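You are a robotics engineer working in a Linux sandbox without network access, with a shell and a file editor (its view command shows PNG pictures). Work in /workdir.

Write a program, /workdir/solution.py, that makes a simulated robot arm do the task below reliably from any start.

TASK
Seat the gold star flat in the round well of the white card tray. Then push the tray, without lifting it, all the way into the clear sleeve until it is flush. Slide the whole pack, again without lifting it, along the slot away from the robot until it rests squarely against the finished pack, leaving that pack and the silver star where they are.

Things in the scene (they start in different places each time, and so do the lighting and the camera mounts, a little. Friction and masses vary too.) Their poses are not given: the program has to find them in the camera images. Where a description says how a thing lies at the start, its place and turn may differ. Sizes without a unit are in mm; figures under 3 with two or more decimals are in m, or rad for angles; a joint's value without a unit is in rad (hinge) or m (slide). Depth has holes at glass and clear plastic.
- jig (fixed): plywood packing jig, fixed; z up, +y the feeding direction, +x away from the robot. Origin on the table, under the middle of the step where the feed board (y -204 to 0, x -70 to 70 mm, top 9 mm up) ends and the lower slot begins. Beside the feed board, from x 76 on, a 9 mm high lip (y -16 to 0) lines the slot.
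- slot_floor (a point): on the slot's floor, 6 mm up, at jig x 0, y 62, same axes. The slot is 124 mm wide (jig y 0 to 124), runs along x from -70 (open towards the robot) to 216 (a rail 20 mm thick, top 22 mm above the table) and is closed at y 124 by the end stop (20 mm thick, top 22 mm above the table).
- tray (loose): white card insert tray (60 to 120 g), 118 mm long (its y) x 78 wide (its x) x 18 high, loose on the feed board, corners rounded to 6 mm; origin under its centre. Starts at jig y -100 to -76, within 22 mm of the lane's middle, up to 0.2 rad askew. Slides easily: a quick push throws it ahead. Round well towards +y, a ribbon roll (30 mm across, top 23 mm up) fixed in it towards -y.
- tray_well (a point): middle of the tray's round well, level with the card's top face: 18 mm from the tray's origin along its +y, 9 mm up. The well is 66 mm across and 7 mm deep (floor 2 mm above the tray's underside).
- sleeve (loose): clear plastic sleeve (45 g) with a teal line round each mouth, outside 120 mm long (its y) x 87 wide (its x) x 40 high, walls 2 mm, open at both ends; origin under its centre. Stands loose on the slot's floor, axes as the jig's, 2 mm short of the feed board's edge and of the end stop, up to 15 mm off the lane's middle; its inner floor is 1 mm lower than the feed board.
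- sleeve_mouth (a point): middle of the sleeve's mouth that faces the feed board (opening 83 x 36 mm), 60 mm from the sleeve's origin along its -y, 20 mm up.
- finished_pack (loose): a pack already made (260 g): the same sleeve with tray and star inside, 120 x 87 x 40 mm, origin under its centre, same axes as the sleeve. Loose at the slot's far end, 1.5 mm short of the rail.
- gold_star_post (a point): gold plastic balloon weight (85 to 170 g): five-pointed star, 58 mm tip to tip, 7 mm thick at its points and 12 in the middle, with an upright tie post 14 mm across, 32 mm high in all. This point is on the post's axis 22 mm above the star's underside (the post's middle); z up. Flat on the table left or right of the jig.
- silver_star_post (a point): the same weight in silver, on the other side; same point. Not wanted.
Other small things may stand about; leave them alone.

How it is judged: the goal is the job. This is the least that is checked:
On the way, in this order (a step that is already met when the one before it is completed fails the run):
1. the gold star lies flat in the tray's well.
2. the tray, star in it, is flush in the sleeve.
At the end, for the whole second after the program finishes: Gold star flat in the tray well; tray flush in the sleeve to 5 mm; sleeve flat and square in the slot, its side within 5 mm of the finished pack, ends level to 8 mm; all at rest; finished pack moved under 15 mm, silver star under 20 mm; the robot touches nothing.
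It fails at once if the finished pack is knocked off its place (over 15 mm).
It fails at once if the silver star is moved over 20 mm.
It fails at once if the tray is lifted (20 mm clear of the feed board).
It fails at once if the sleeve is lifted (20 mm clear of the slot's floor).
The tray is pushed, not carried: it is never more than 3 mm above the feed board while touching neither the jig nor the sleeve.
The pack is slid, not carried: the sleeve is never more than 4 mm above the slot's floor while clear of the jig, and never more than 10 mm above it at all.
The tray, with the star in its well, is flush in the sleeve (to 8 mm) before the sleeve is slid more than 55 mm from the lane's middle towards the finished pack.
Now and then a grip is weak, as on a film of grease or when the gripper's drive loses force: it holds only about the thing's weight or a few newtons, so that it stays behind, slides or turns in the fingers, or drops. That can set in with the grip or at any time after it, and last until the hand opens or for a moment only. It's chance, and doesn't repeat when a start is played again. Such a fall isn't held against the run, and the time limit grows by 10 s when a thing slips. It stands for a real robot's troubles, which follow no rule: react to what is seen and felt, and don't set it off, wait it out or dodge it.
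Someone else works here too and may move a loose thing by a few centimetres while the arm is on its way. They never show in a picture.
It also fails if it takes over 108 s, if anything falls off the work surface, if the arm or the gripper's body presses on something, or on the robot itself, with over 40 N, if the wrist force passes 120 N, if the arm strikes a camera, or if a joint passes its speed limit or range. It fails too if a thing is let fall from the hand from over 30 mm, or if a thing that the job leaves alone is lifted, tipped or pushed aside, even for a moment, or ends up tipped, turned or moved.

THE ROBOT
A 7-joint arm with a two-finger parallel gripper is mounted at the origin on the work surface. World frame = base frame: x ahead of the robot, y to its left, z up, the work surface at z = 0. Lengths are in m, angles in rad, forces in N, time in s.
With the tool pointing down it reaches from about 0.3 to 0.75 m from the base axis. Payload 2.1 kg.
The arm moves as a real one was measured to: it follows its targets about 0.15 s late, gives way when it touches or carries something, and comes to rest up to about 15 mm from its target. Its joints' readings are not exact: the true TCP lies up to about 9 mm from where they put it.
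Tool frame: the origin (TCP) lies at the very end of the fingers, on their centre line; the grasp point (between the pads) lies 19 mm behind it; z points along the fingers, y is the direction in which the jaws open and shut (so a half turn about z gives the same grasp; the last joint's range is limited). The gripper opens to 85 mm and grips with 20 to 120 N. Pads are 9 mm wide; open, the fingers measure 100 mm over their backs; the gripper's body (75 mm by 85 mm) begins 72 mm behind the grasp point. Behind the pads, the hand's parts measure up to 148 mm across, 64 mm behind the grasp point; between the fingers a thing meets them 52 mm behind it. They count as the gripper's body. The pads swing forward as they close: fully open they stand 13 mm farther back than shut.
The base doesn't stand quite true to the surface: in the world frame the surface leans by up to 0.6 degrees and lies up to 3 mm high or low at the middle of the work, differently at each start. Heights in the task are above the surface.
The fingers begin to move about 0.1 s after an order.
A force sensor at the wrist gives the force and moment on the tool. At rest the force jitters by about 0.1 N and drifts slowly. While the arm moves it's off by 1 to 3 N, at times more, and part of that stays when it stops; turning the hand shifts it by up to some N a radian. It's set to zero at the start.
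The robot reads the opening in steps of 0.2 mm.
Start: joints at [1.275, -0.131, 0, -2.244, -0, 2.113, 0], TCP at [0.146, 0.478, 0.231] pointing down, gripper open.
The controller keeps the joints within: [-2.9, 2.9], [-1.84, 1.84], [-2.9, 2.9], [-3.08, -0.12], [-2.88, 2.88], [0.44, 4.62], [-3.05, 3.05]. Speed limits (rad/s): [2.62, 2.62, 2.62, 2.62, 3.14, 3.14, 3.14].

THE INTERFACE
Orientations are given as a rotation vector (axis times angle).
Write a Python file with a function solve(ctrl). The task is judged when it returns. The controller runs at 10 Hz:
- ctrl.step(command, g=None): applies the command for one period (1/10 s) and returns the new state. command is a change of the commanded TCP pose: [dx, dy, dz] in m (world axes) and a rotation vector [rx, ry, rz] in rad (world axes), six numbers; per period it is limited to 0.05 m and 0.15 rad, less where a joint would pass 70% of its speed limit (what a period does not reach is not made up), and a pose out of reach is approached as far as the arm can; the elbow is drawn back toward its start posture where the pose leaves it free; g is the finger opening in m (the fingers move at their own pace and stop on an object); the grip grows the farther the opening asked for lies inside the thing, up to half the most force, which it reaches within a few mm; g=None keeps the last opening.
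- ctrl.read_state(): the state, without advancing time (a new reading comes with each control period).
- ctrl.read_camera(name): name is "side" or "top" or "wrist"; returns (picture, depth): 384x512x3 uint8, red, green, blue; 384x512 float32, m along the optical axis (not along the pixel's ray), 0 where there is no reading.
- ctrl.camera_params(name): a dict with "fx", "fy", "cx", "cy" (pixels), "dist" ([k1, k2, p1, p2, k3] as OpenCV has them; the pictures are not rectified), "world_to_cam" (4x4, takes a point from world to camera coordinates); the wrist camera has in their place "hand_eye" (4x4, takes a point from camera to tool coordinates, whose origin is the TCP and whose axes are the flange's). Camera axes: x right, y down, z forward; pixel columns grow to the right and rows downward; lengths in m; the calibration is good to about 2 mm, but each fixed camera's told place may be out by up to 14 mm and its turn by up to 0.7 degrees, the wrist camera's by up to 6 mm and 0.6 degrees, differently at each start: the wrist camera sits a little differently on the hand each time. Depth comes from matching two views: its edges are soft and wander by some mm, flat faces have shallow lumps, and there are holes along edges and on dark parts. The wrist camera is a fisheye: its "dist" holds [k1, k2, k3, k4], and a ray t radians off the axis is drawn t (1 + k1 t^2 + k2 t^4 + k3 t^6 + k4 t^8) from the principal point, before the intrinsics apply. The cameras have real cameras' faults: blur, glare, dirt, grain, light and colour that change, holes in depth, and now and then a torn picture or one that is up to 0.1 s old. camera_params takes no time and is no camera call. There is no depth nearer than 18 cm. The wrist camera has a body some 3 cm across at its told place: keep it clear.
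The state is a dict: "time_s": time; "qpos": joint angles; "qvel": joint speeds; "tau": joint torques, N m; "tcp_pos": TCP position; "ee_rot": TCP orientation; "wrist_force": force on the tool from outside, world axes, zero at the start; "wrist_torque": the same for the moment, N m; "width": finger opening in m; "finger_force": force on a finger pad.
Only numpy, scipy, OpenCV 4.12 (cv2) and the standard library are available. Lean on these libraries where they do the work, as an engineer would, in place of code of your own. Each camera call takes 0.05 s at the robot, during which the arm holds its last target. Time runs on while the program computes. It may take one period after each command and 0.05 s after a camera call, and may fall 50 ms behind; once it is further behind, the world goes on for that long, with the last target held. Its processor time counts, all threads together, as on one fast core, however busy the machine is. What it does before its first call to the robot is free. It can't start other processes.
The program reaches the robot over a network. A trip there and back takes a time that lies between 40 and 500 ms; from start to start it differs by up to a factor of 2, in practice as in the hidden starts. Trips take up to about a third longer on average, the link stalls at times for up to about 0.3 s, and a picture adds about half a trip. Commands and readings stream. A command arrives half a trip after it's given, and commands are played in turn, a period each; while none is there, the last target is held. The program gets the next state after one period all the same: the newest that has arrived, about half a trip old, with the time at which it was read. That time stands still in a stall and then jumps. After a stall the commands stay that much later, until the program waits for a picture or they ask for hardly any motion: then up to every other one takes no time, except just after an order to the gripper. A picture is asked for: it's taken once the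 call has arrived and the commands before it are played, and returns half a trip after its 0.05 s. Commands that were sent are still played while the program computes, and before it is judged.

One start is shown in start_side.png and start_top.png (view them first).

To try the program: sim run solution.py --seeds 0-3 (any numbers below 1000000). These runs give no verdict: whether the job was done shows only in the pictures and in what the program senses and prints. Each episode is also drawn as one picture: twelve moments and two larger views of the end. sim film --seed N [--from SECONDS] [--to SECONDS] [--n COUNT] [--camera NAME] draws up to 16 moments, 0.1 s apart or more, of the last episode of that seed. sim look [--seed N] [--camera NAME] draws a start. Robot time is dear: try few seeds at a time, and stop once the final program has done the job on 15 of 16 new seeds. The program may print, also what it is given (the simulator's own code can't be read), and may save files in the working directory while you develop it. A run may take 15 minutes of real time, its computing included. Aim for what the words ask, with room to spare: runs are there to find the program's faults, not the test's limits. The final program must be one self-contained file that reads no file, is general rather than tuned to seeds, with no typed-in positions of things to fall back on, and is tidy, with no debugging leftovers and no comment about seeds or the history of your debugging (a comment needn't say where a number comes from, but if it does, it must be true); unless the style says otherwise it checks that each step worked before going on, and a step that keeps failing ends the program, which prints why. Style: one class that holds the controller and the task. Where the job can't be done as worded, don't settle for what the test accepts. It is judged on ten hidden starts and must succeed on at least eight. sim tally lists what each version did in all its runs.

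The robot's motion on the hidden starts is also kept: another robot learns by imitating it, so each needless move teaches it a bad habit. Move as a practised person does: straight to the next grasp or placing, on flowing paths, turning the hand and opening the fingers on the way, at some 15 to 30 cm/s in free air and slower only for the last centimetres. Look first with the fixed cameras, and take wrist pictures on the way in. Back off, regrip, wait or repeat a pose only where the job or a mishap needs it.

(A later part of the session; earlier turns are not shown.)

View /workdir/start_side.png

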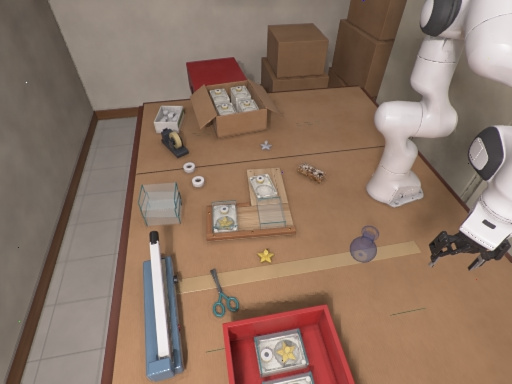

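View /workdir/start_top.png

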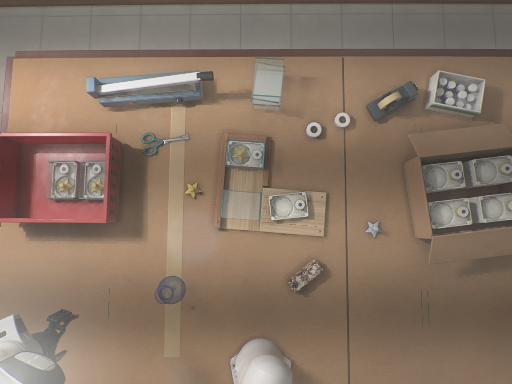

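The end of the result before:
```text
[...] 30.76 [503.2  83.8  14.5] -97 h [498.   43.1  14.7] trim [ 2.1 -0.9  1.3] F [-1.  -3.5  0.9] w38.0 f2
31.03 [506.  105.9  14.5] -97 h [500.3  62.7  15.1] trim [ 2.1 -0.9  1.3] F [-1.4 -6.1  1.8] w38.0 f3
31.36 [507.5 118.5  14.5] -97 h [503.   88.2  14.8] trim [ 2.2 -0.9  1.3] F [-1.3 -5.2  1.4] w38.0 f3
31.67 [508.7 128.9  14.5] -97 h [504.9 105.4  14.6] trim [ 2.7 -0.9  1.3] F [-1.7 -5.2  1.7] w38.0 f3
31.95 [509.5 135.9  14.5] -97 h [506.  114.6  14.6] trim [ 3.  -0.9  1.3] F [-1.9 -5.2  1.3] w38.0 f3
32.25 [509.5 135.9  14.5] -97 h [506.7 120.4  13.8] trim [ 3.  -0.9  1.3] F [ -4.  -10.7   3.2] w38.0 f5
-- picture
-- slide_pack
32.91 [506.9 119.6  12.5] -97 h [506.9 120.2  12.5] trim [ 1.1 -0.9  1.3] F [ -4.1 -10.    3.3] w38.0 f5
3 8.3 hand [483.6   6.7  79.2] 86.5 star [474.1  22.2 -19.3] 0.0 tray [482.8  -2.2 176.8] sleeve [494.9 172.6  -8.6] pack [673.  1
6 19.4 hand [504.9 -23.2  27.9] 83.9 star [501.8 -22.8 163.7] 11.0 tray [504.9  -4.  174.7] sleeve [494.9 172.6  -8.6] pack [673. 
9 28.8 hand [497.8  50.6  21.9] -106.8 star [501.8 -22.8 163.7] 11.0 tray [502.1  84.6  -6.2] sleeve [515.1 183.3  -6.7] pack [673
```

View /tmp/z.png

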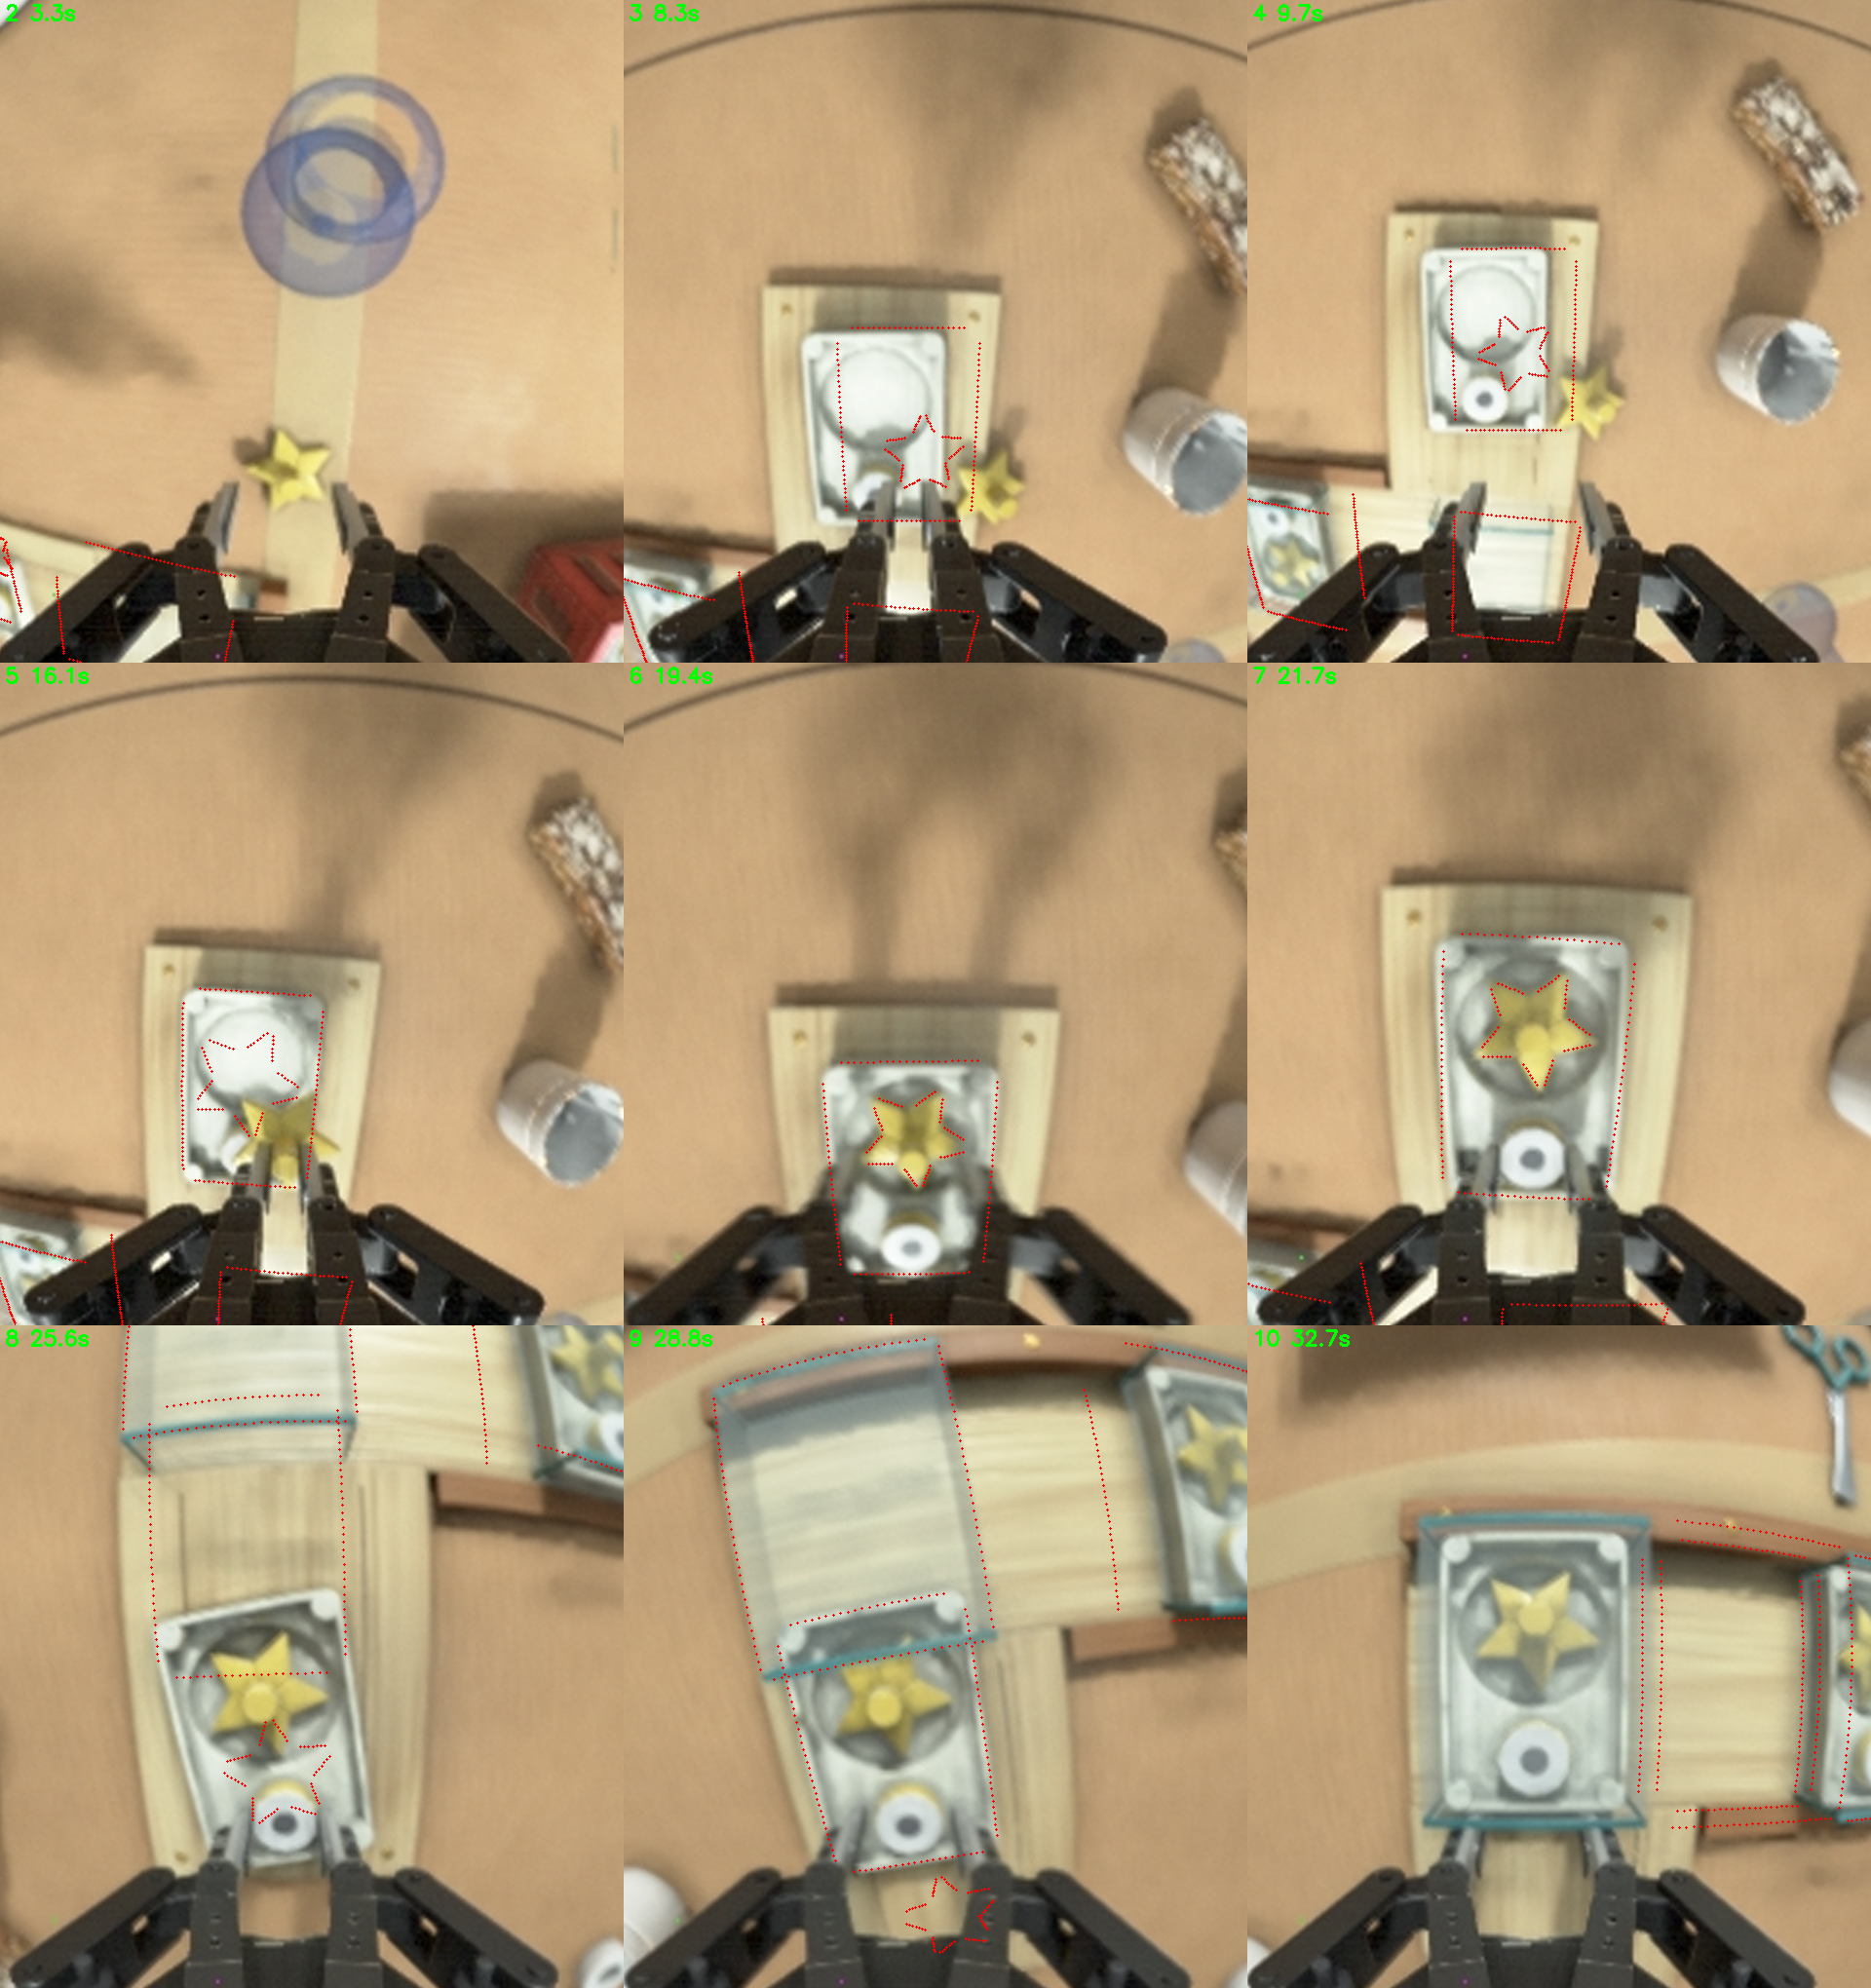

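```bash
cd /workdir; awk 'length>120{print FILENAME": "FNR}' solution.py; python3 -m pyflakes solution.py 2>&1 | head; for n in $(grep -oE '\b[A-Z][A-Z_]{2,}\b' solution.py | sort | uniq -c | awk '$1==1{print $2}'); do echo unused? $n; done; sed -n '1,62p' solution.py; sed -n '/^def star_support/,/^def fit_table/p' solution.py;  sed -n '/^# -* task/,/# -* seeing/p' solution.py
```

```bash
cd /workdir; sed -n '/def survey/,$p' solution.py
```

```text
unused? FILLED
unused? INTER_LINEAR
unused? TCP
unused? TM_CCORR
"""Seat the gold star in the tray, push the tray into the sleeve, slide the pack home.

Things are found by fitting their known outlines to the pictures: roughly with the top
camera, then exactly with the wrist camera. All planning is done in the table frame, which
is the world frame laid onto the table as the last picture saw it. A thing's pose is
(x, y, yaw) and the hand's pose (x, y, z, yaw). At yaw 0 the jaws open along y and the
wrist camera is on the robot's side of the hand. Units are m, rad, s and N.
"""
from collections import deque
from types import SimpleNamespace

import cv2
import numpy as np
from scipy.optimize import least_squares
from scipy.spatial.transform import Rotation

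# The job's dimensions; heights are above the table.
BOARD_Z, SLOT_Z = 0.009, 0.006
TRAY_WIDTH, TRAY_LENGTH, RIM_Z = 0.078, 0.118, 0.027
WELL_Y, WELL_RADIUS, WELL_Z = 0.018, 0.033, 0.011
ROLL_Y, ROLL_DIAMETER, ROLL_Z, ROLL_CORE_RADIUS = -0.036, 0.030, 0.032, 0.005
SLEEVE_WIDTH, SLEEVE_LENGTH, ROOF_Z = 0.087, 0.120, 0.046
PACK_X = 0.171
STAR_RADIUS, STAR_WAIST, STAR_EDGE_Z, STAR_ARM_Z = 0.029, 0.014, 0.007, 0.008
POST_DIAMETER = 0.014
STAR_PROFILE = np.array([[0, 32], [7, 32], [7, 11], [29, 7], [29, 0], [0, 0]]) / 1e3  # radius, height
TOUCHING = -(SLEEVE_LENGTH + TRAY_LENGTH) / 2  # the tray's y in the sleeve's frame, nose at the mouth

# The robot.
PERIOD = 0.1
LINKS = [(0, 0.333, 0), (0, 0, -1), (0, 0.316, 1), (0.0825, 0, 1),
         (-0.0825, 0.384, -1), (0, 0, 1), (0.088, 0, 1)]  # a, d, alpha in quarter turns
TOOL_LENGTH = 0.1914
# Fitted to the arm's recorded motion; the friction is set a quarter low so as not to overshoot.
JOINT_STIFFNESS = np.diag([25.0, 25.0, 60.0, 37.0, 20.0, 16.0, 9.0])
FLANGE_STIFFNESS = np.diag([480.0] * 3 + [9.0] * 3)
JOINT_FRICTION = 0.75 * np.array([0.56, 1.07, 1.0, 0.70, 0.57, 0.58, 0.27])
ELBOW_RETURN = 0.06  # share of the elbow's swing that the controller takes back each period
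UP = np.array([0.0, 0.0, 1.0])
DOWN = Rotation.from_rotvec([np.pi, 0, 0])
PAD_HALF_WIDTH = 0.0045
FINGER_HALF_WIDTH = 0.008  # the fingers widen from the tips; this is at the height of the sleeve's roof
FINGERTIP_BIAS = np.array([0.0018, 0.0007, 0.0046])  # measured error of placing the wrist camera by the fingertips
HAND_HALF_SIZE = np.array([0.040, 0.070])
WRIST_RANGE = 2.8  # of the hand's yaw, either way from the arm's bearing
WORK_CENTRE = np.array([0.52, 0.0, 0.0])  # middle of the arm's reach

# How the job is done.
FAST, BRISK, SLOW, CREEP, TURN_RATE = 0.28, 0.16, 0.08, 0.035, 1.2
TRANSIT_Z, SEARCH_Z, HOVER_Z = 0.17, 0.115, 0.082
POST_GRIP_Z, ROLL_GRIP_Z, PUSH_Z = 0.015, 0.022, 0.0145
SQUEEZE = 0.0035  # a harder grip can squeeze a round thing out from between the narrow pads
OPEN, POST_OPEN, ROLL_OPEN, SPREAD = 0.042, 0.034, 0.038, 0.060  # ROLL_OPEN fits between the tray's corner posts
LEAN_RANGE = (-0.65, 0.85)  # keeps the wrist camera and the wrist off the table
NOSE_IN = 0.022  # the tray is steered in this far; the star's post is then still outside
PUSH_LEAN = 0.17  # fingertips ahead, so that they meet the tray before the fingers meet the sleeve
BUMP_FORCE, JAM_FORCE = 10.0, 22.0
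SURE_ROLL = 0.85  # match score above which a dark spot is taken for the ribbon roll's core
TRIES = 6
TIME_LIMIT = 104.0


def star_support(view, star, lift):
    """Height of what a flat star lies on, from the depth of its arms; `lift` if they have no depth."""
    arms = turned(np.vstack([rosette([radius], 5) for radius in (0.018, 0.020, 0.022)]), star[2])
    pixels = project(view, np.c_[arms + star[:2], np.full(len(arms), lift + STAR_ARM_Z)])
    column, row = np.clip(np.round(pixels).astype(int), 0, [511, 383]).T
    seen = (view.depth[row, column] > 0) & (view.clear[row, column] > 0)
    points = moved(view.pose, view.lens.rays[row, column] * view.depth[row, column, None])[seen]
    return np.median(points[:, 2]) - STAR_ARM_Z if len(points) >= 5 else lift


def gold_points(view, near, reach):
    """The surface points of the most golden patch within reach of a place."""
    points = moved(view.pose, view.lens.rays * view.depth[..., None])
    valid = (view.depth > 0) & (view.clear > 0) & (np.linalg.norm(points[..., :2] - near, axis=2) < reach)
    if not valid.any():
        return np.zeros((0, 3))
    gold = np.where(valid, view.gold - np.median(view.gold[valid]), 0)
    _, peak, _, (column, row) = cv2.minMaxLoc(cv2.GaussianBlur(gold, (0, 0), 2.0))
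    patch = np.zeros(gold.shape, np.uint8)
    cv2.circle(patch, (column, row), 26, 1, cv2.FILLED)
    return points[(patch > 0) & (gold > max(0.6 * peak, 0.08))]


def fit_star(points, eye):
    """The middle of a star's underside and the axis of its post, however it lies; None if it is no star."""
    if len(points) < 150:
        return None
    points = points[::1 + len(points) // 200]
    corners, sides = STAR_PROFILE[:-1], np.diff(STAR_PROFILE, axis=0)

    def axis_of(tilt):
        return Rotation.from_rotvec([-tilt[1], tilt[0], 0]).apply(UP)

    def distances(x):
        axis = axis_of(x[3:])
        along = (points - x[:3]) @ axis
        local = np.c_[np.linalg.norm(points - x[:3] - along[:, None] * axis, axis=1), along][:, None] - corners
        share = np.clip(np.sum(local * sides, axis=2) / np.sum(sides ** 2, axis=1), 0, 1)
        facing = (eye - x[:3]) @ axis / np.linalg.norm(eye - x[:3])
        visible = facing * np.sign(sides[:, 0]) > -0.4
        return np.linalg.norm(local - share[..., None] * sides, axis=2)[:, visible].min(axis=1)

    def cost(fit):
        """A post that faces the camera must be among the points."""
        base, axis = fit.x[:3], axis_of(fit.x[3:])
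        unseen = (eye - base) @ axis > 0 and np.mean((points - base) @ axis > 0.02) < 0.02
        return np.inf if unseen else fit.cost

    def fit_from(x):
        return least_squares(distances, x, loss="soft_l1", f_scale=0.001, x_scale=[1, 1, 1, 50, 50],
                             ftol=1e-3, max_nfev=25)

    tilts = np.vstack([[0, 0], rosette([0.8], 6), rosette([2.0], 6)])
    best = min((fit_from(np.r_[points.mean(axis=0) - 0.01 * axis_of(tilt), tilt]) for tilt in tilts), key=cost)
    nudges = Rotation.from_rotvec([-best.x[4], best.x[3], 0]).apply(np.c_[rosette([0.009], 4), np.zeros(4)])
    best = min(best, *(fit_from(best.x + np.r_[nudge, 0, 0]) for nudge in nudges), key=cost)
    good = np.isfinite(cost(best)) and np.percentile(best.fun, 80) < 0.003
    return (best.x[:3], axis_of(best.x[3:])) if good else None


def fit_table(points, anchor):
# -------------------------------------------------------------------------------- task

def misfit(along, across):
    """What is wrong with two packs whose middles are so far apart; None if they lie side by side."""
    gap = along - SLEEVE_WIDTH
    if gap > 0.003 or abs(across) > 0.007:
        return f"the pack is {gap * 1e3:.0f} mm from the finished pack and {abs(across) * 1e3:.0f} mm out of line"
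    return None


class PackingJob:
    """The controller, what is known of the scene, and the steps of the job.

    A step returns None when it has worked, or else a few words on what went wrong.
    """

    def __init__(self, ctrl):
        self.ctrl = ctrl
        self.lenses = {name: self.read_lens(name) for name in ("top", "side", "wrist")}
        self.hand_eye = np.array(ctrl.camera_params("wrist")["hand_eye"])
        self.state = ctrl.read_state()
        self.table, self.target = np.eye(4), np.zeros(4)
        self.target = self.hand()
        self.sent = self.aim = np.array(self.state["tcp_pos"]), Rotation.from_rotvec(self.state["ee_rot"])
        self.drift, self.elbow, self.trim, self.delay = np.zeros(7), 0.0, np.zeros(3), 0.4
        self.steady_from = 0.0
        self.history = deque([(self.aim[0], self.trim)] * 14, maxlen=14)
        self.lean = 0.0  # of the fingers towards the camera's side
        self.star = self.tray = self.sleeve = self.pack = self.obstacles = None
        self.star_z, self.star_axis = 0.0, UP
        self.star_home = None  # where it first lay: a clear, flat spot
        self.grip_height = None  # of the fingertips above the star's underside, while it is held
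        self.askew = 0.0  # angle between the held star's post and the fingers

    def run(self):
        self.repeat(self.calibrate_wrist_camera, "the wrist camera does not see the fingertips")
        self.repeat(self.survey, "the top camera does not show the jig, the tray and the gold star")
        self.repeat(self.seat_star, "the gold star could not be seated in the well")
        self.repeat(self.insert_tray, "the tray could not be pushed flush into the sleeve")
        self.repeat(self.slide_pack, "the pack could not be slid against the finished pack")

    def repeat(self, step, failure):
        for number in range(TRIES):
            trouble = step(retry=number > 0)
            if trouble is None:
                return
            print(f"{self.state['time_s']:.1f} s: {trouble}")
        raise RuntimeError(failure)

    # ------------------------------------------------------------------------- motion

    def tool(self):
        return rigid(Rotation.from_rotvec(self.state["ee_rot"]), self.state["tcp_pos"])

    def hand(self):
        """The measured pose of the hand."""
        pose = np.linalg.inv(self.table) @ self.tool()
        return np.r_[pose[:3, 3], self.target[3] + wrap(np.arctan2(pose[1, 0], pose[0, 0]) - self.target[3])]

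    def step(self, target, opening=None, free=(1, 1, 1)):
        """Command one period; the arm's offset is learnt along the `free` axes."""
        if self.state["time_s"] > TIME_LIMIT:
            raise RuntimeError("the time is up")
        self.target = np.array(target)
        position = moved(self.table, self.target[:3])
        attitude = Rotation.from_euler("ZY", [target[3], self.lean]) * DOWN
        rotation = Rotation.from_matrix(self.table[:3, :3]) * attitude
        if (rotation * self.aim[1].inv()).magnitude() > 0.05:  # a turning hand strays, which is no offset
            self.steady_from = self.state["time_s"] + self.delay + PERIOD
        lead = self.friction_lead(position + self.trim, rotation)
        shift = position + self.trim + lead[:3] - self.sent[0]
        turn = (Rotation.from_rotvec(lead[3:]) * rotation * self.sent[1].inv()).as_rotvec()
        shift /= max(1.0, np.linalg.norm(shift) / 0.045)
        turn /= max(1.0, np.linalg.norm(turn) / 0.145)
        self.sent = self.sent[0] + shift, Rotation.from_rotvec(turn) * self.sent[1]
        self.history.appendleft((position, self.trim))
        last_time = self.state["time_s"]
        self.state = self.ctrl.step(np.r_[shift, turn], opening)
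        if self.state["time_s"] > last_time:
            self.update_trim(np.array(free) * (last_time >= self.steady_from))
        if self.holds_star():
            self.star[:2] = self.hand()[:2]

    def friction_lead(self, position, rotation):
        """How far the command must run ahead of a new aim to overcome the joints' friction."""
        tool = self.tool()
        at_tcp, at_flange = jacobians(self.state["qpos"], tool[:3, 3], tool[:3, 3] - TOOL_LENGTH * tool[:3, 2])
        inverse = np.linalg.pinv(at_tcp)
        twist = np.r_[position - self.aim[0], (rotation * self.aim[1].inv()).as_rotvec()]
        turns = inverse @ twist - ELBOW_RETURN * self.elbow * (np.eye(7) - inverse @ at_tcp)[2]
        self.aim, self.elbow = (position, rotation), self.elbow + turns[2]
        self.drift = np.clip(self.drift + turns / 0.001, -1, 1)
        stiffness = JOINT_STIFFNESS + at_flange.T @ FLANGE_STIFFNESS @ at_flange
        return at_tcp @ np.linalg.solve(stiffness, JOINT_FRICTION * self.drift)

    def update_trim(self, free):
        """Learn the arm's offset from the earlier target that it is now passing."""
        ages = np.arange(0, len(self.history) - 1, 0.1)
        past = np.array(self.history).reshape(-1, 6)
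        past = np.array([np.interp(ages, np.arange(len(past)), column) for column in past.T]).T
        errors = past[:, :3] - self.state["tcp_pos"]
        cost = np.sum((errors / 0.002) ** 2, axis=1) + ((ages * PERIOD - self.delay) / 0.15) ** 2
        now = cost[:-1].argmin()
        speed = np.linalg.norm(past[now, :3] - past[now + 1, :3]) / (0.1 * PERIOD)
        if speed > 0.1:
            self.delay += 0.2 * (ages[now] * PERIOD - self.delay)
        elif speed < 0.08 and np.linalg.norm(errors[now] * free) > 0.0005:
            change = np.clip(past[now, 3:] + errors[now] - self.trim, -0.005, 0.005)
            self.trim = np.clip(self.trim + 0.28 * free * change, -0.012, 0.012)

    def move(self, *legs, opening=None, free=(1, 1, 1), gate=(0.0, 0.0), holding=0.0, lean=0.0,
             limit=BUMP_FORCE, until=None):
        """Flow through legs of (hand pose, speed). False if a bump or a lost grip cut it short.

        With a `gate` of (distance, tolerance), that last distance is entered only once the hand
        is that near the last leg's line. `holding` is the width of what the fingers hold.
        `lean` tips the fingers towards the camera's side; `limit` is the force that ends the move.
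        The last leg is broken off as soon as `until` returns true.
        """
        poses, times = [self.target], [0.0]
        for pose, speed in legs:
            change = pose - poses[-1]
            times.append(times[-1] + max(np.linalg.norm(change[:3]) / speed, abs(change[3]) / TURN_RATE, 1e-3))
            poses.append(pose)
        window = np.hanning(7)[1:-1]
        clock = np.arange(1 - len(window), np.ceil(times[-1] / PERIOD) + len(window)) * PERIOD
        path = deque(np.array([np.convolve(np.interp(clock, times, column), window / window.sum(), "valid")
                               for column in np.transpose(poses)]).T[1:])
        goal, line = poses[-1][:3], (poses[-1] - poses[-2])[:3]
        first_force, trim, patience = np.array(self.state["wrist_force"]), self.trim, 15
        lean_step = max(0.025, abs(lean - self.lean) / 12)
        path.extend([path[-1]] * (int(np.ceil(abs(lean - self.lean) / lean_step)) - len(path)))
        while path:
            if patience and np.linalg.norm(path[0][:3] - goal) < gate[0]:
                off_line = np.linalg.norm(np.cross((self.hand()[:3] - goal) * free, line)) / np.linalg.norm(line)
                patience = patience - 1 if off_line > gate[1] else 0
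                if patience:
                    path.appendleft(self.target)
            self.lean += np.clip(lean - self.lean, -lean_step, lean_step)
            self.step(path.popleft(), opening, free)
            force = min(np.linalg.norm(self.state["wrist_force"] - zero) for zero in (first_force, np.zeros(3)))
            if force > limit + 3.0 * abs(self.target[3] - poses[0][3]):  # turning shifts the force reading
                self.unload(trim)
                self.pause(3)
                return False
            if holding and not self.holds(holding):
                return False
            if until and len(path) * PERIOD < times[-1] - times[-2] and until():
                break
        return True

    def push(self, approach, end, heading, give, **options):
        """Flow through approach legs and push on along a heading to an end pose.

        The arm yields to the load, so the target runs up to `give` past the end, until the hand is about to arrive.
        """
        ahead, legs = np.r_[np.cos(heading), np.sin(heading), 0, 0], list(approach)

        def short_by():
            return (end - self.hand()) @ ahead

        if (end - legs[-1][0]) @ ahead > 0.03:
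            legs.append((end - 0.012 * ahead, SLOW))
        sideways = np.abs(ahead[[1, 0, 2]]).round()
        if self.move(*legs, (end + give * ahead, CREEP), free=sideways,
                     until=lambda: short_by() < CREEP * self.delay - 0.005, **options):
            self.wait_for(lambda: short_by() < 0, patience=4)

    def grip(self, size):
        """Close the fingers on a thing of a known size, and tell whether they have it."""
        self.wait_for(lambda: self.state["width"] < size or self.state["finger_force"] > 15, size - SQUEEZE)
        self.wait_for(lambda: self.state["finger_force"] > 15, patience=2)
        return self.holds(size) and self.state["width"] < size + 0.005

    def holds(self, size):
        return self.state["finger_force"] > 10 or self.state["width"] > size - SQUEEZE / 2

    def holds_star(self):
        return self.grip_height is not None and self.holds(POST_DIAMETER)

    def unload(self, trim):
        """Stop pressing on whatever the hand touches, and go back to a trim learnt in free air."""
        self.target[:3], self.trim = self.hand()[:3], trim
        self.history.extend([(np.array(self.state["tcp_pos"]), trim)] * len(self.history))

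    def pause(self, periods, opening=None, free=(0, 0, 0)):
        for _ in range(periods):
            self.step(self.target, opening, free)

    def wait_for(self, done, opening=None, free=(0, 0, 0), patience=14):
        """Hold the target until a condition is met, and tell whether it was."""
        for _ in range(patience):
            if done():
                return True
            self.step(self.target, opening, free)
        return done()

    def rise(self, z):
        if self.target[2] < z:
            self.move((at_height(from_above(self.target), z), BRISK))

    def over_tray(self, y, z):
        """The hand pose on the tray's centre line: jaws across it and camera ahead, if the wrist can."""
        pose = compose(self.tray, 0, y, -np.pi / 2)
        return np.r_[pose[:2], z, wrist_yaw(pose, pose[2])]

    # ------------------------------------------------------------------------- seeing
```

```text
    def survey(self, retry):
        """Find everything roughly with the top camera."""
        view = self.look("top")
        first, score = search(view, view.glass, SLEEVE, WORK_CENTRE, 0.26, 0.3, 0.3)
        second, other_score = max((search(view, view.glass, SLEEVE, compose(first, side * PACK_X, 0), 0.06, 0.15, 0.3)
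                                   for side in (-1, 1)), key=lambda found: found[1])
        if min(score, other_score) < 0.4:
            return "the sleeve and the finished pack are not both in sight"
        self.sleeve, self.pack = sorted((first, second), key=lambda pose: pose[0])
        self.obstacles = np.r_[view.points[view.points[:, 2] > 0.06, :2], glass_spots(view)]
        if not self.find_tray(view, compose(self.sleeve, 0, -0.16), 0.07, np.pi / 2):
            return "the tray is not in sight"
        self.tray = max((self.tray, compose(self.tray, 0, 0, np.pi)), key=lambda tray: locate_roll(view, tray)[1])
        if not self.find_loose_star(view, WORK_CENTRE, 0.48):
            return "the gold star is not in sight"
        self.star_home = self.star[:2].copy()
        return None

    def find_tray(self, view, guess, reach, turn):
        """Find the tray by the edges that rise from the wood's colour all the way to white."""
        pixels = plan_view(view, guess[:2], RIM_Z, 60, 0.004)
        around = sample(view.white, pixels)[sample(view.clear, pixels) > 0.9]
        if not around.size:
            return False
        wood, card = np.percentile(around, [25, 97])
        tray, score = search(view, np.maximum(view.white, np.float32(wood + card) / 2), TRAY, guess, reach, turn,
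                             0.12 * max(card - wood, 0.1))
        if score < 0.25:
            return False
        self.tray = refine(view, view.white, TRAY, tray)
        roll, score = locate_roll(view, self.tray)
        x, y, _ = relative(self.tray, roll)
        if score > SURE_ROLL and abs(x) < 0.002:
            self.tray = compose(self.tray, 0, y - ROLL_Y)
        return True

    def find_tray_inside(self, view):
        """Find a tray that is mostly in the sleeve by its ribbon roll."""
        roll, score = locate_roll(view, compose(self.sleeve, 0, -0.02), 0.03)
        x, y, _ = relative(self.sleeve, roll)
        if score < SURE_ROLL or abs(x) > 0.006:
            return False
        self.tray = compose(self.sleeve, x, y - ROLL_Y)
        return True

    def find_sleeve(self, view):
        sleeve = locate_sleeve(view, self.sleeve, 0.06)
        if sleeve is not None:
            self.sleeve = sleeve
        return sleeve is not None

    def find_pack(self, view):
        pack = locate_sleeve(view, self.pack, 0.04)
        if pack is not None:
            self.pack = pack
        return pack is not None

    def find_star(self, view, guess, reach, lift=0.0, least=0.35):
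        """Find the gold star near a guess, lying flat at about a given height."""
        star, score = search(view, view.gold, STAR, guess, reach, np.pi / 5, 0.1, lift)
        if score < least:
            return False
        star = refine(view, view.gold, STAR, star, lift)
        height = star_support(view, star, lift) if view.lens.fisheye else lift
        if abs(height - lift) > 0.004:
            eye = view.pose[:3, 3]
            star[:2] = eye[:2] + (star[:2] - eye[:2]) * (eye[2] - height) / (eye[2] - lift)
            star, lift = refine(view, view.gold, STAR, star, height), height
        self.star, self.star_z, self.star_axis = star, lift, UP
        return True

    def find_loose_star(self, view, centre, reach):
        """Search a fixed camera's picture for the gold star, passing over those that are under plastic."""
        view.clear = view.clear * (cv2.blur(view.glass, (9, 9)) < 0.9)
        return self.find_star(view, centre, reach, least=0.5)

    def find_fallen_star(self, view):
        """Find the gold star by its depth, since it may have come to rest tilted or on top of something."""
        points = gold_points(view, self.star[:2], 0.13)
        found = fit_star(points, view.pose[:3, 3])
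        if found is None:
            if len(points) > 40:  # partly hidden: the next look is aimed at it
                self.star[:2] = np.median(points[:, :2], axis=0)
            return False
        base, self.star_axis = found
        self.star, self.star_z = np.r_[base[:2], 0], base[2]
        if self.star_axis[2] > np.cos(0.1):
            self.find_star(view, self.star, 0.008, self.star_z)
        return True

    def star_seated(self):
        well = compose(self.tray, 0, WELL_Y)
        tips = turned(rosette([STAR_RADIUS], 5), self.star[2]) + self.star[:2] - well[:2]
        inside = np.linalg.norm(tips, axis=1).max() < WELL_RADIUS + 0.0015
        return inside and self.star_z < WELL_Z + 0.005 and self.star_axis[2] > np.cos(0.1)

    def tray_astray(self):
        """Whether the tray must be turned round before its well leads into the sleeve."""
        return abs(relative(self.sleeve, self.tray)[2]) > 0.5

    def tray_started(self):
        """Whether the tray's nose is squarely inside the sleeve."""
        x, y, yaw = relative(self.sleeve, self.tray)
        return y > TOUCHING + 0.008 and abs(x) < 0.008 and abs(yaw) < 0.1

    # ----------------------------------------------------------- step 1: seat the star

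    def seat_star(self, retry):
        if not self.holds_star():
            self.grip_height = None
            view = self.look_for_lost_star() if retry else self.look_at_star()
            if view is None:
                return "the gold star is not where it was"
            at_well = np.linalg.norm(relative(compose(self.tray, 0, WELL_Y), self.star)[:2]) < 0.04
            if at_well and self.find_tray(view, self.tray, 0.05, 0.45) and self.star_seated():
                return None
            trouble = self.pick_star(view)
            if trouble:
                return trouble
        return self.place_star()

    def star_yaw(self, wanted, obstacles):
        """The yaw for the grasp, near a wanted one, that keeps the hand off tall things."""
        yaws = np.clip(wanted + np.linspace(-1.5, 1.5, 21), -2.0, 2.0)
        near = obstacles - self.star[:2]
        near = near[np.linalg.norm(near, axis=1) < 0.15]
        room = [np.linalg.norm(turned(near, -yaw) / HAND_HALF_SIZE, axis=1).min(initial=1.6) for yaw in yaws]
        return yaws[np.argmax(room - 0.12 * np.abs(yaws - wanted))]

    def hover(self, pose, above):
        """Go to a pose, high over the things on a long way, and take a wrist picture there; None after a bump."""
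        distance, legs = np.linalg.norm(pose[:2] - self.target[:2]), [(pose, FAST)]
        if distance > 0.2:
            glide = pose + (self.target - pose) * 0.1 / distance
            legs.insert(0, (at_height(from_above(glide), TRANSIT_Z), FAST))
        if self.target[2] < above:
            legs.insert(0, (at_height(from_above(self.target), above), BRISK))
        if not self.move(*legs, opening=OPEN):
            return None
        self.pause(2)
        return self.look()

    def look_at_star(self):
        """Go to the star and return a wrist picture in which it was found, or None."""
        halfway = (self.target[3] + self.over_tray(0, 0)[3]) / 2
        view = self.hover(np.r_[self.star[:2], HOVER_Z, self.star_yaw(halfway, self.obstacles)], HOVER_Z)
        return view if view and self.find_star(view, self.star, 0.07) else None

    def look_for_lost_star(self):
        """The same after a mishap: look where the star was last, then wherever a fixed camera sees it."""
        if self.target[2] < HOVER_Z - 0.005:
            self.pause(3, opening=POST_OPEN)
        for camera in (None, "top", "side"):
            if camera is None or self.find_loose_star(self.look(camera), self.star, 0.25):
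                past_star = compose(np.r_[self.star[:2], self.target[3]], 0.03, 0)  # the hand hides less there
                view = self.hover(at_height(past_star, SEARCH_Z), HOVER_Z)
                if view and self.find_fallen_star(view):
                    return view
        return None

    def pick_star(self, view):
        """Grip the post along its axis; a leaning post is met with the jaws level and the hand leaning."""
        axis, base = self.star_axis, np.r_[self.star[:2], self.star_z]
        tall = view.points[view.points[:, 2] > 0.07, :2]
        tall = tall[np.linalg.norm(tall - self.target[:2], axis=1) > 0.05]  # leaves out the fingers themselves
        yaw = self.star_yaw(self.target[3], np.r_[self.obstacles, tall])
        if axis[2] < np.cos(0.2):
            heading = np.arctan2(axis[1], axis[0])
            towards, away = wrist_yaw(base, heading), wrist_yaw(base, heading + np.pi)
            steep = axis[2] < np.cos(LEAN_RANGE[0]) and abs(wrap(towards - heading)) < 0.1
            yaw = towards if steep or abs(towards - yaw) < abs(away - yaw) else away
        tilt = np.arctan2(turned(axis[:2], -yaw)[0], axis[2])
        lean = np.clip(tilt, *LEAN_RANGE)
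        back = np.r_[turned([np.sin(lean), 0], yaw), np.cos(lean), 0]
        across = abs(np.sin(tilt - lean))  # fingers that cross the post take it farther from the points, and deeper
        grasp = np.r_[base + (POST_GRIP_Z + 0.009 * across) * axis, yaw] - 0.003 * across * back
        legs = [(grasp + 0.030 * back, BRISK), (grasp, CREEP)]
        if abs(lean) > 0.2:
            legs.insert(0, (grasp + 0.05 * back + [0, 0, 0.02, 0], SLOW))
        if not self.move(*legs, opening=POST_OPEN, gate=(0.004, 0.002), lean=lean):
            return "the fingers met something on the way down to the star"
        if not self.grip(POST_DIAMETER):
            return "the fingers missed the star's post"
        self.grip_height, self.askew = (self.hand()[:3] - base) @ axis, tilt - lean
        return self.set_star_down() if abs(self.askew) > 0.3 else None

    def set_star_down(self):
        """Put a star that sits askew in the fingers back on the table, so that it settles flat."""
        outward = self.star_home - self.tray[:2]
        spot = np.r_[self.star_home, wrist_yaw(self.star_home, np.arctan2(outward[1], outward[0]))]
        lean = np.clip(-self.askew, *LEAN_RANGE)
        tilt = abs(self.askew + lean)
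        low = self.grip_height * np.cos(tilt) + 0.9 * STAR_RADIUS * np.sin(tilt)
        if self.move((at_height(from_above(self.target), SEARCH_Z), BRISK), (at_height(spot, SEARCH_Z), BRISK),
                     holding=POST_DIAMETER):
            self.move((at_height(spot, low + 0.02), SLOW), (at_height(spot, low), CREEP), lean=lean)
            self.pause(4)
            self.grip_height = None
        return "the star sat askew in the fingers"

    def place_star(self):
        lifted = at_height(from_above(self.target), max(HOVER_Z, self.target[2]))
        if not self.move((lifted, BRISK), (self.over_tray(-0.008, HOVER_Z), FAST), holding=POST_DIAMETER):
            return "the star was not brought to the tray"
        for last_try in (False, True):
            self.pause(2)
            view, hand = self.look(), self.hand()
            if not self.holds_star():
                return "the star slipped out of the fingers"
            if not self.find_star(view, np.r_[hand[:2], 0], 0.012, hand[2] - self.grip_height, least=0.2):
                if last_try:
                    return self.set_star_down()
                continue
            if not self.find_tray(view, self.tray, 0.06, 0.45):
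                return "the tray is not where it was"
            seat = self.over_tray(WELL_Y, WELL_Z + hand[2] - self.star_z)
            seat[:2] -= turned(self.star[:2] - hand[:2], seat[3] - hand[3])
            lowered = self.move((seat + [0, 0, 0.030, 0], BRISK), (seat, CREEP),
                                gate=(0.012, 0.0015), holding=POST_DIAMETER)
            if not self.holds_star():
                return "the star slipped out of the fingers"
            if lowered and self.wait_for(lambda: self.hand()[2] < seat[2] + 0.004, free=(1, 1, 0)):
                break
            if not last_try:
                self.rise(seat[2] + 0.04)
            elif self.hand()[2] > seat[2] + 0.022:
                return "the star does not go down into the well"
        self.pause(3, opening=OPEN)
        self.grip_height = None
        view = self.look()
        if not (self.find_tray(view, self.tray, 0.02, 0.15)
                and self.find_star(view, compose(self.tray, 0, WELL_Y), 0.015, WELL_Z, least=0.25)
                and self.star_seated()):
            return "the star is not flat in the well"
        return None

    # --------------------------------------------------------- step 2: insert the tray

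    def insert_tray(self, retry):
        if retry:
            if self.lean:
                self.move(*self.back_off(HOVER_Z))
            self.pause(3, opening=ROLL_OPEN)
            self.rise(HOVER_Z)
            self.pause(2)
            view = self.look()
            inside = not self.tray_astray() and self.find_sleeve(view) and self.find_tray_inside(view)
            if not (inside or self.find_tray(view, self.tray, 0.06, 1.0)):
                return "the tray is not in sight"
            if self.tray_started() and relative(self.sleeve, self.tray)[1] > TOUCHING + 0.045:
                return self.push_tray()
        return self.take_tray() or self.steer_tray() or self.push_tray()

    def take_tray(self):
        """Run the open fingers along the tray's centre line to the ribbon roll and grip it."""
        grasp = self.over_tray(ROLL_Y, ROLL_GRIP_Z)
        above = grasp + [0, 0, 0.005 if self.target[2] < ROLL_Z + 0.01 else 0.025, 0]
        if not self.move((above, 0.1), (grasp, CREEP), opening=OPEN, gate=(0.001, 0.0018)):
            return "the fingers met something on the way to the ribbon roll"
        self.pause(4, opening=ROLL_DIAMETER - SQUEEZE)
        view = self.look()
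        if not (self.find_tray(view, self.tray, 0.04, 0.15) and (self.tray_astray() or self.find_sleeve(view))):
            return "the tray and the sleeve are not both in sight"
        off_roll = np.linalg.norm(compose(self.tray, 0, ROLL_Y)[:2] - self.hand()[:2])
        if off_roll > 0.007 or not self.holds(ROLL_DIAMETER):
            return "the fingers missed the ribbon roll"
        return None

    def slide_tray(self, *legs, gate=(0.0, 0.0)):
        """Slide the gripped tray through legs of (tray pose, speed), bearing down on it lightly."""
        hand = self.hand()
        hold = relative(self.tray, from_above(hand))
        path = [(at_height(compose(pose, *hold), hand[2] - 0.001), speed) for pose, speed in legs]
        arrived = self.move(*path, free=(1, 1, 0), gate=gate, holding=ROLL_DIAMETER, limit=1.4 * BUMP_FORCE)
        self.tray = compose(from_above(self.target), *relative(hold, np.zeros(3)))
        return arrived

    def steer_tray(self):
        """Square the tray up, well first like the finished pack's, and start it into the mouth."""
        ahead, trim = self.hand()[3] + np.pi / 2, self.trim
        self.tray[2] = ahead + wrap(self.tray[2] - ahead)
        if self.tray_astray():
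            x, y, _ = relative(self.sleeve, self.tray)
            change = compose(self.sleeve, x, min(y, TOUCHING - 0.045)) - self.tray
            legs = [(self.tray + change * [min(1, 4 * part), min(1, 4 * part), part], SLOW)
                    for part in np.linspace(0.1, 1, 10)]
            if not self.slide_tray(*legs):
                return "the tray could not be turned round"
            self.pause(3, free=(1, 1, 0))
            view = self.look()
            if not (self.find_tray(view, self.tray, 0.03, 0.4) and self.find_sleeve(view)):
                return "the tray did not turn with the hand"
        if not self.slide_tray((compose(self.sleeve, 0, TOUCHING - 0.014), SLOW),
                               (compose(self.sleeve, 0, TOUCHING + NOSE_IN), CREEP), gate=(NOSE_IN + 0.002, 0.002)):
            return "the tray did not enter the sleeve"
        self.pause(1)
        self.pause(2, opening=ROLL_OPEN)
        view = self.look()
        self.unload(trim)
        if not (self.find_tray(view, self.tray, 0.03, 0.2) and self.find_sleeve(view) and self.tray_started()):
            return "the tray is not in the sleeve's mouth"
        return None

    def push_tray(self):
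        """Step over the tray's end wall and push it with both fingertips until it is flush."""
        over, trim = max(RIM_Z + 0.010, self.target[2]), self.trim
        behind = self.over_tray(-TRAY_LENGTH / 2 - PAD_HALF_WIDTH - 0.014, PUSH_Z)
        flush = at_height(compose(self.sleeve, 0, -TRAY_LENGTH / 2 - PAD_HALF_WIDTH, -np.pi / 2), PUSH_Z)
        approach = [(at_height(from_above(self.target), over), SLOW), (at_height(from_above(behind), over), BRISK),
                    (behind, SLOW)]
        self.push(approach, flush, self.sleeve[2] + np.pi / 2, 0.035, lean=PUSH_LEAN, limit=JAM_FORCE)
        view = self.look()
        self.unload(trim)
        if not (self.find_sleeve(view) and self.find_pack(view)):
            return "the sleeve and the finished pack are not both in sight"
        if not self.find_tray_inside(view) or abs(relative(self.sleeve, self.tray)[1]) > 0.003:
            return "the tray is not flush"
        return None

    def back_off(self, z):
        """Legs that draw the fingers level away from the sleeve's mouth and only then raise them."""
        back = self.target + np.r_[turned([0, -0.018], self.sleeve[2]), 0, 0]
        return (back, SLOW), (np.r_[back[:2], z, back[3]], BRISK)

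    # ---------------------------------------------------------- step 3: slide the pack

    def slide_pack(self, retry):
        """Push the pack along the slot with the fingers spread, which keeps it square."""
        off_centre, trim = relative(self.sleeve, self.tray)[0], self.trim
        z, over = PUSH_Z - tip_setback(SPREAD), ROOF_Z + 0.010
        if retry:
            self.rise(over)
            self.move((at_height(compose(self.sleeve, 0, -SLEEVE_LENGTH / 2, -np.pi / 2), HOVER_Z), BRISK))
            self.pause(2)
            view = self.look()
            if not (self.find_sleeve(view) and self.find_pack(view)):
                return "the sleeve and the finished pack are not both in sight"
            self.tray = compose(self.sleeve, off_centre, 0)
            if misfit(*relative(self.sleeve, self.pack)[:2]) is None:
                return None
        contact = compose(self.sleeve, -SLEEVE_WIDTH / 2 - FINGER_HALF_WIDTH, 0)
        beside = compose(contact, -0.015, 0)
        home = compose(contact, relative(self.sleeve, self.pack)[0] - SLEEVE_WIDTH, 0)
        approach = [] if retry else list(self.back_off(over))
        approach += [(at_height(beside, over), BRISK), (at_height(beside, z), SLOW)]
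        self.push(approach, at_height(home, z), self.sleeve[2], 0.008 if retry else 0.005, opening=SPREAD)
        self.unload(trim)
        hand = from_above(self.target)
        if self.target[2] < RIM_Z:
            self.sleeve = compose(self.sleeve, relative(contact, hand)[0], 0)
            self.tray = compose(self.sleeve, off_centre, 0)
        clear = compose(hand, -0.02, 0)
        self.move((at_height(clear, self.target[2]), SLOW), (at_height(compose(clear, -0.01, 0), HOVER_Z), BRISK))
        return self.check_packs(off_centre)

    def check_packs(self, off_centre):
        """Tell from the two ribbon rolls in the side picture whether the packs lie side by side."""
        view = self.look("side")
        between = compose(self.pack, -SLEEVE_WIDTH / 2, ROLL_Y)
        between, _ = search(view, -view.light, TWO_CORES, between, 0.035, 0.0, 0.15)
        (ours, finished), scores = zip(*(locate_roll(view, compose(between, side * SLEEVE_WIDTH / 2, -ROLL_Y), 0.007)
                                         for side in (-1, 1)))
        if min(scores) < 0.6:
            return "the two packs are not seen side by side"
        along, across = turned(finished[:2] - ours[:2], -self.sleeve[2])
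        return misfit(along + off_centre, across)


def solve(ctrl):
    try:
        PackingJob(ctrl).run()
    except RuntimeError as failure:
        print(f"Stopped: {failure}")
```

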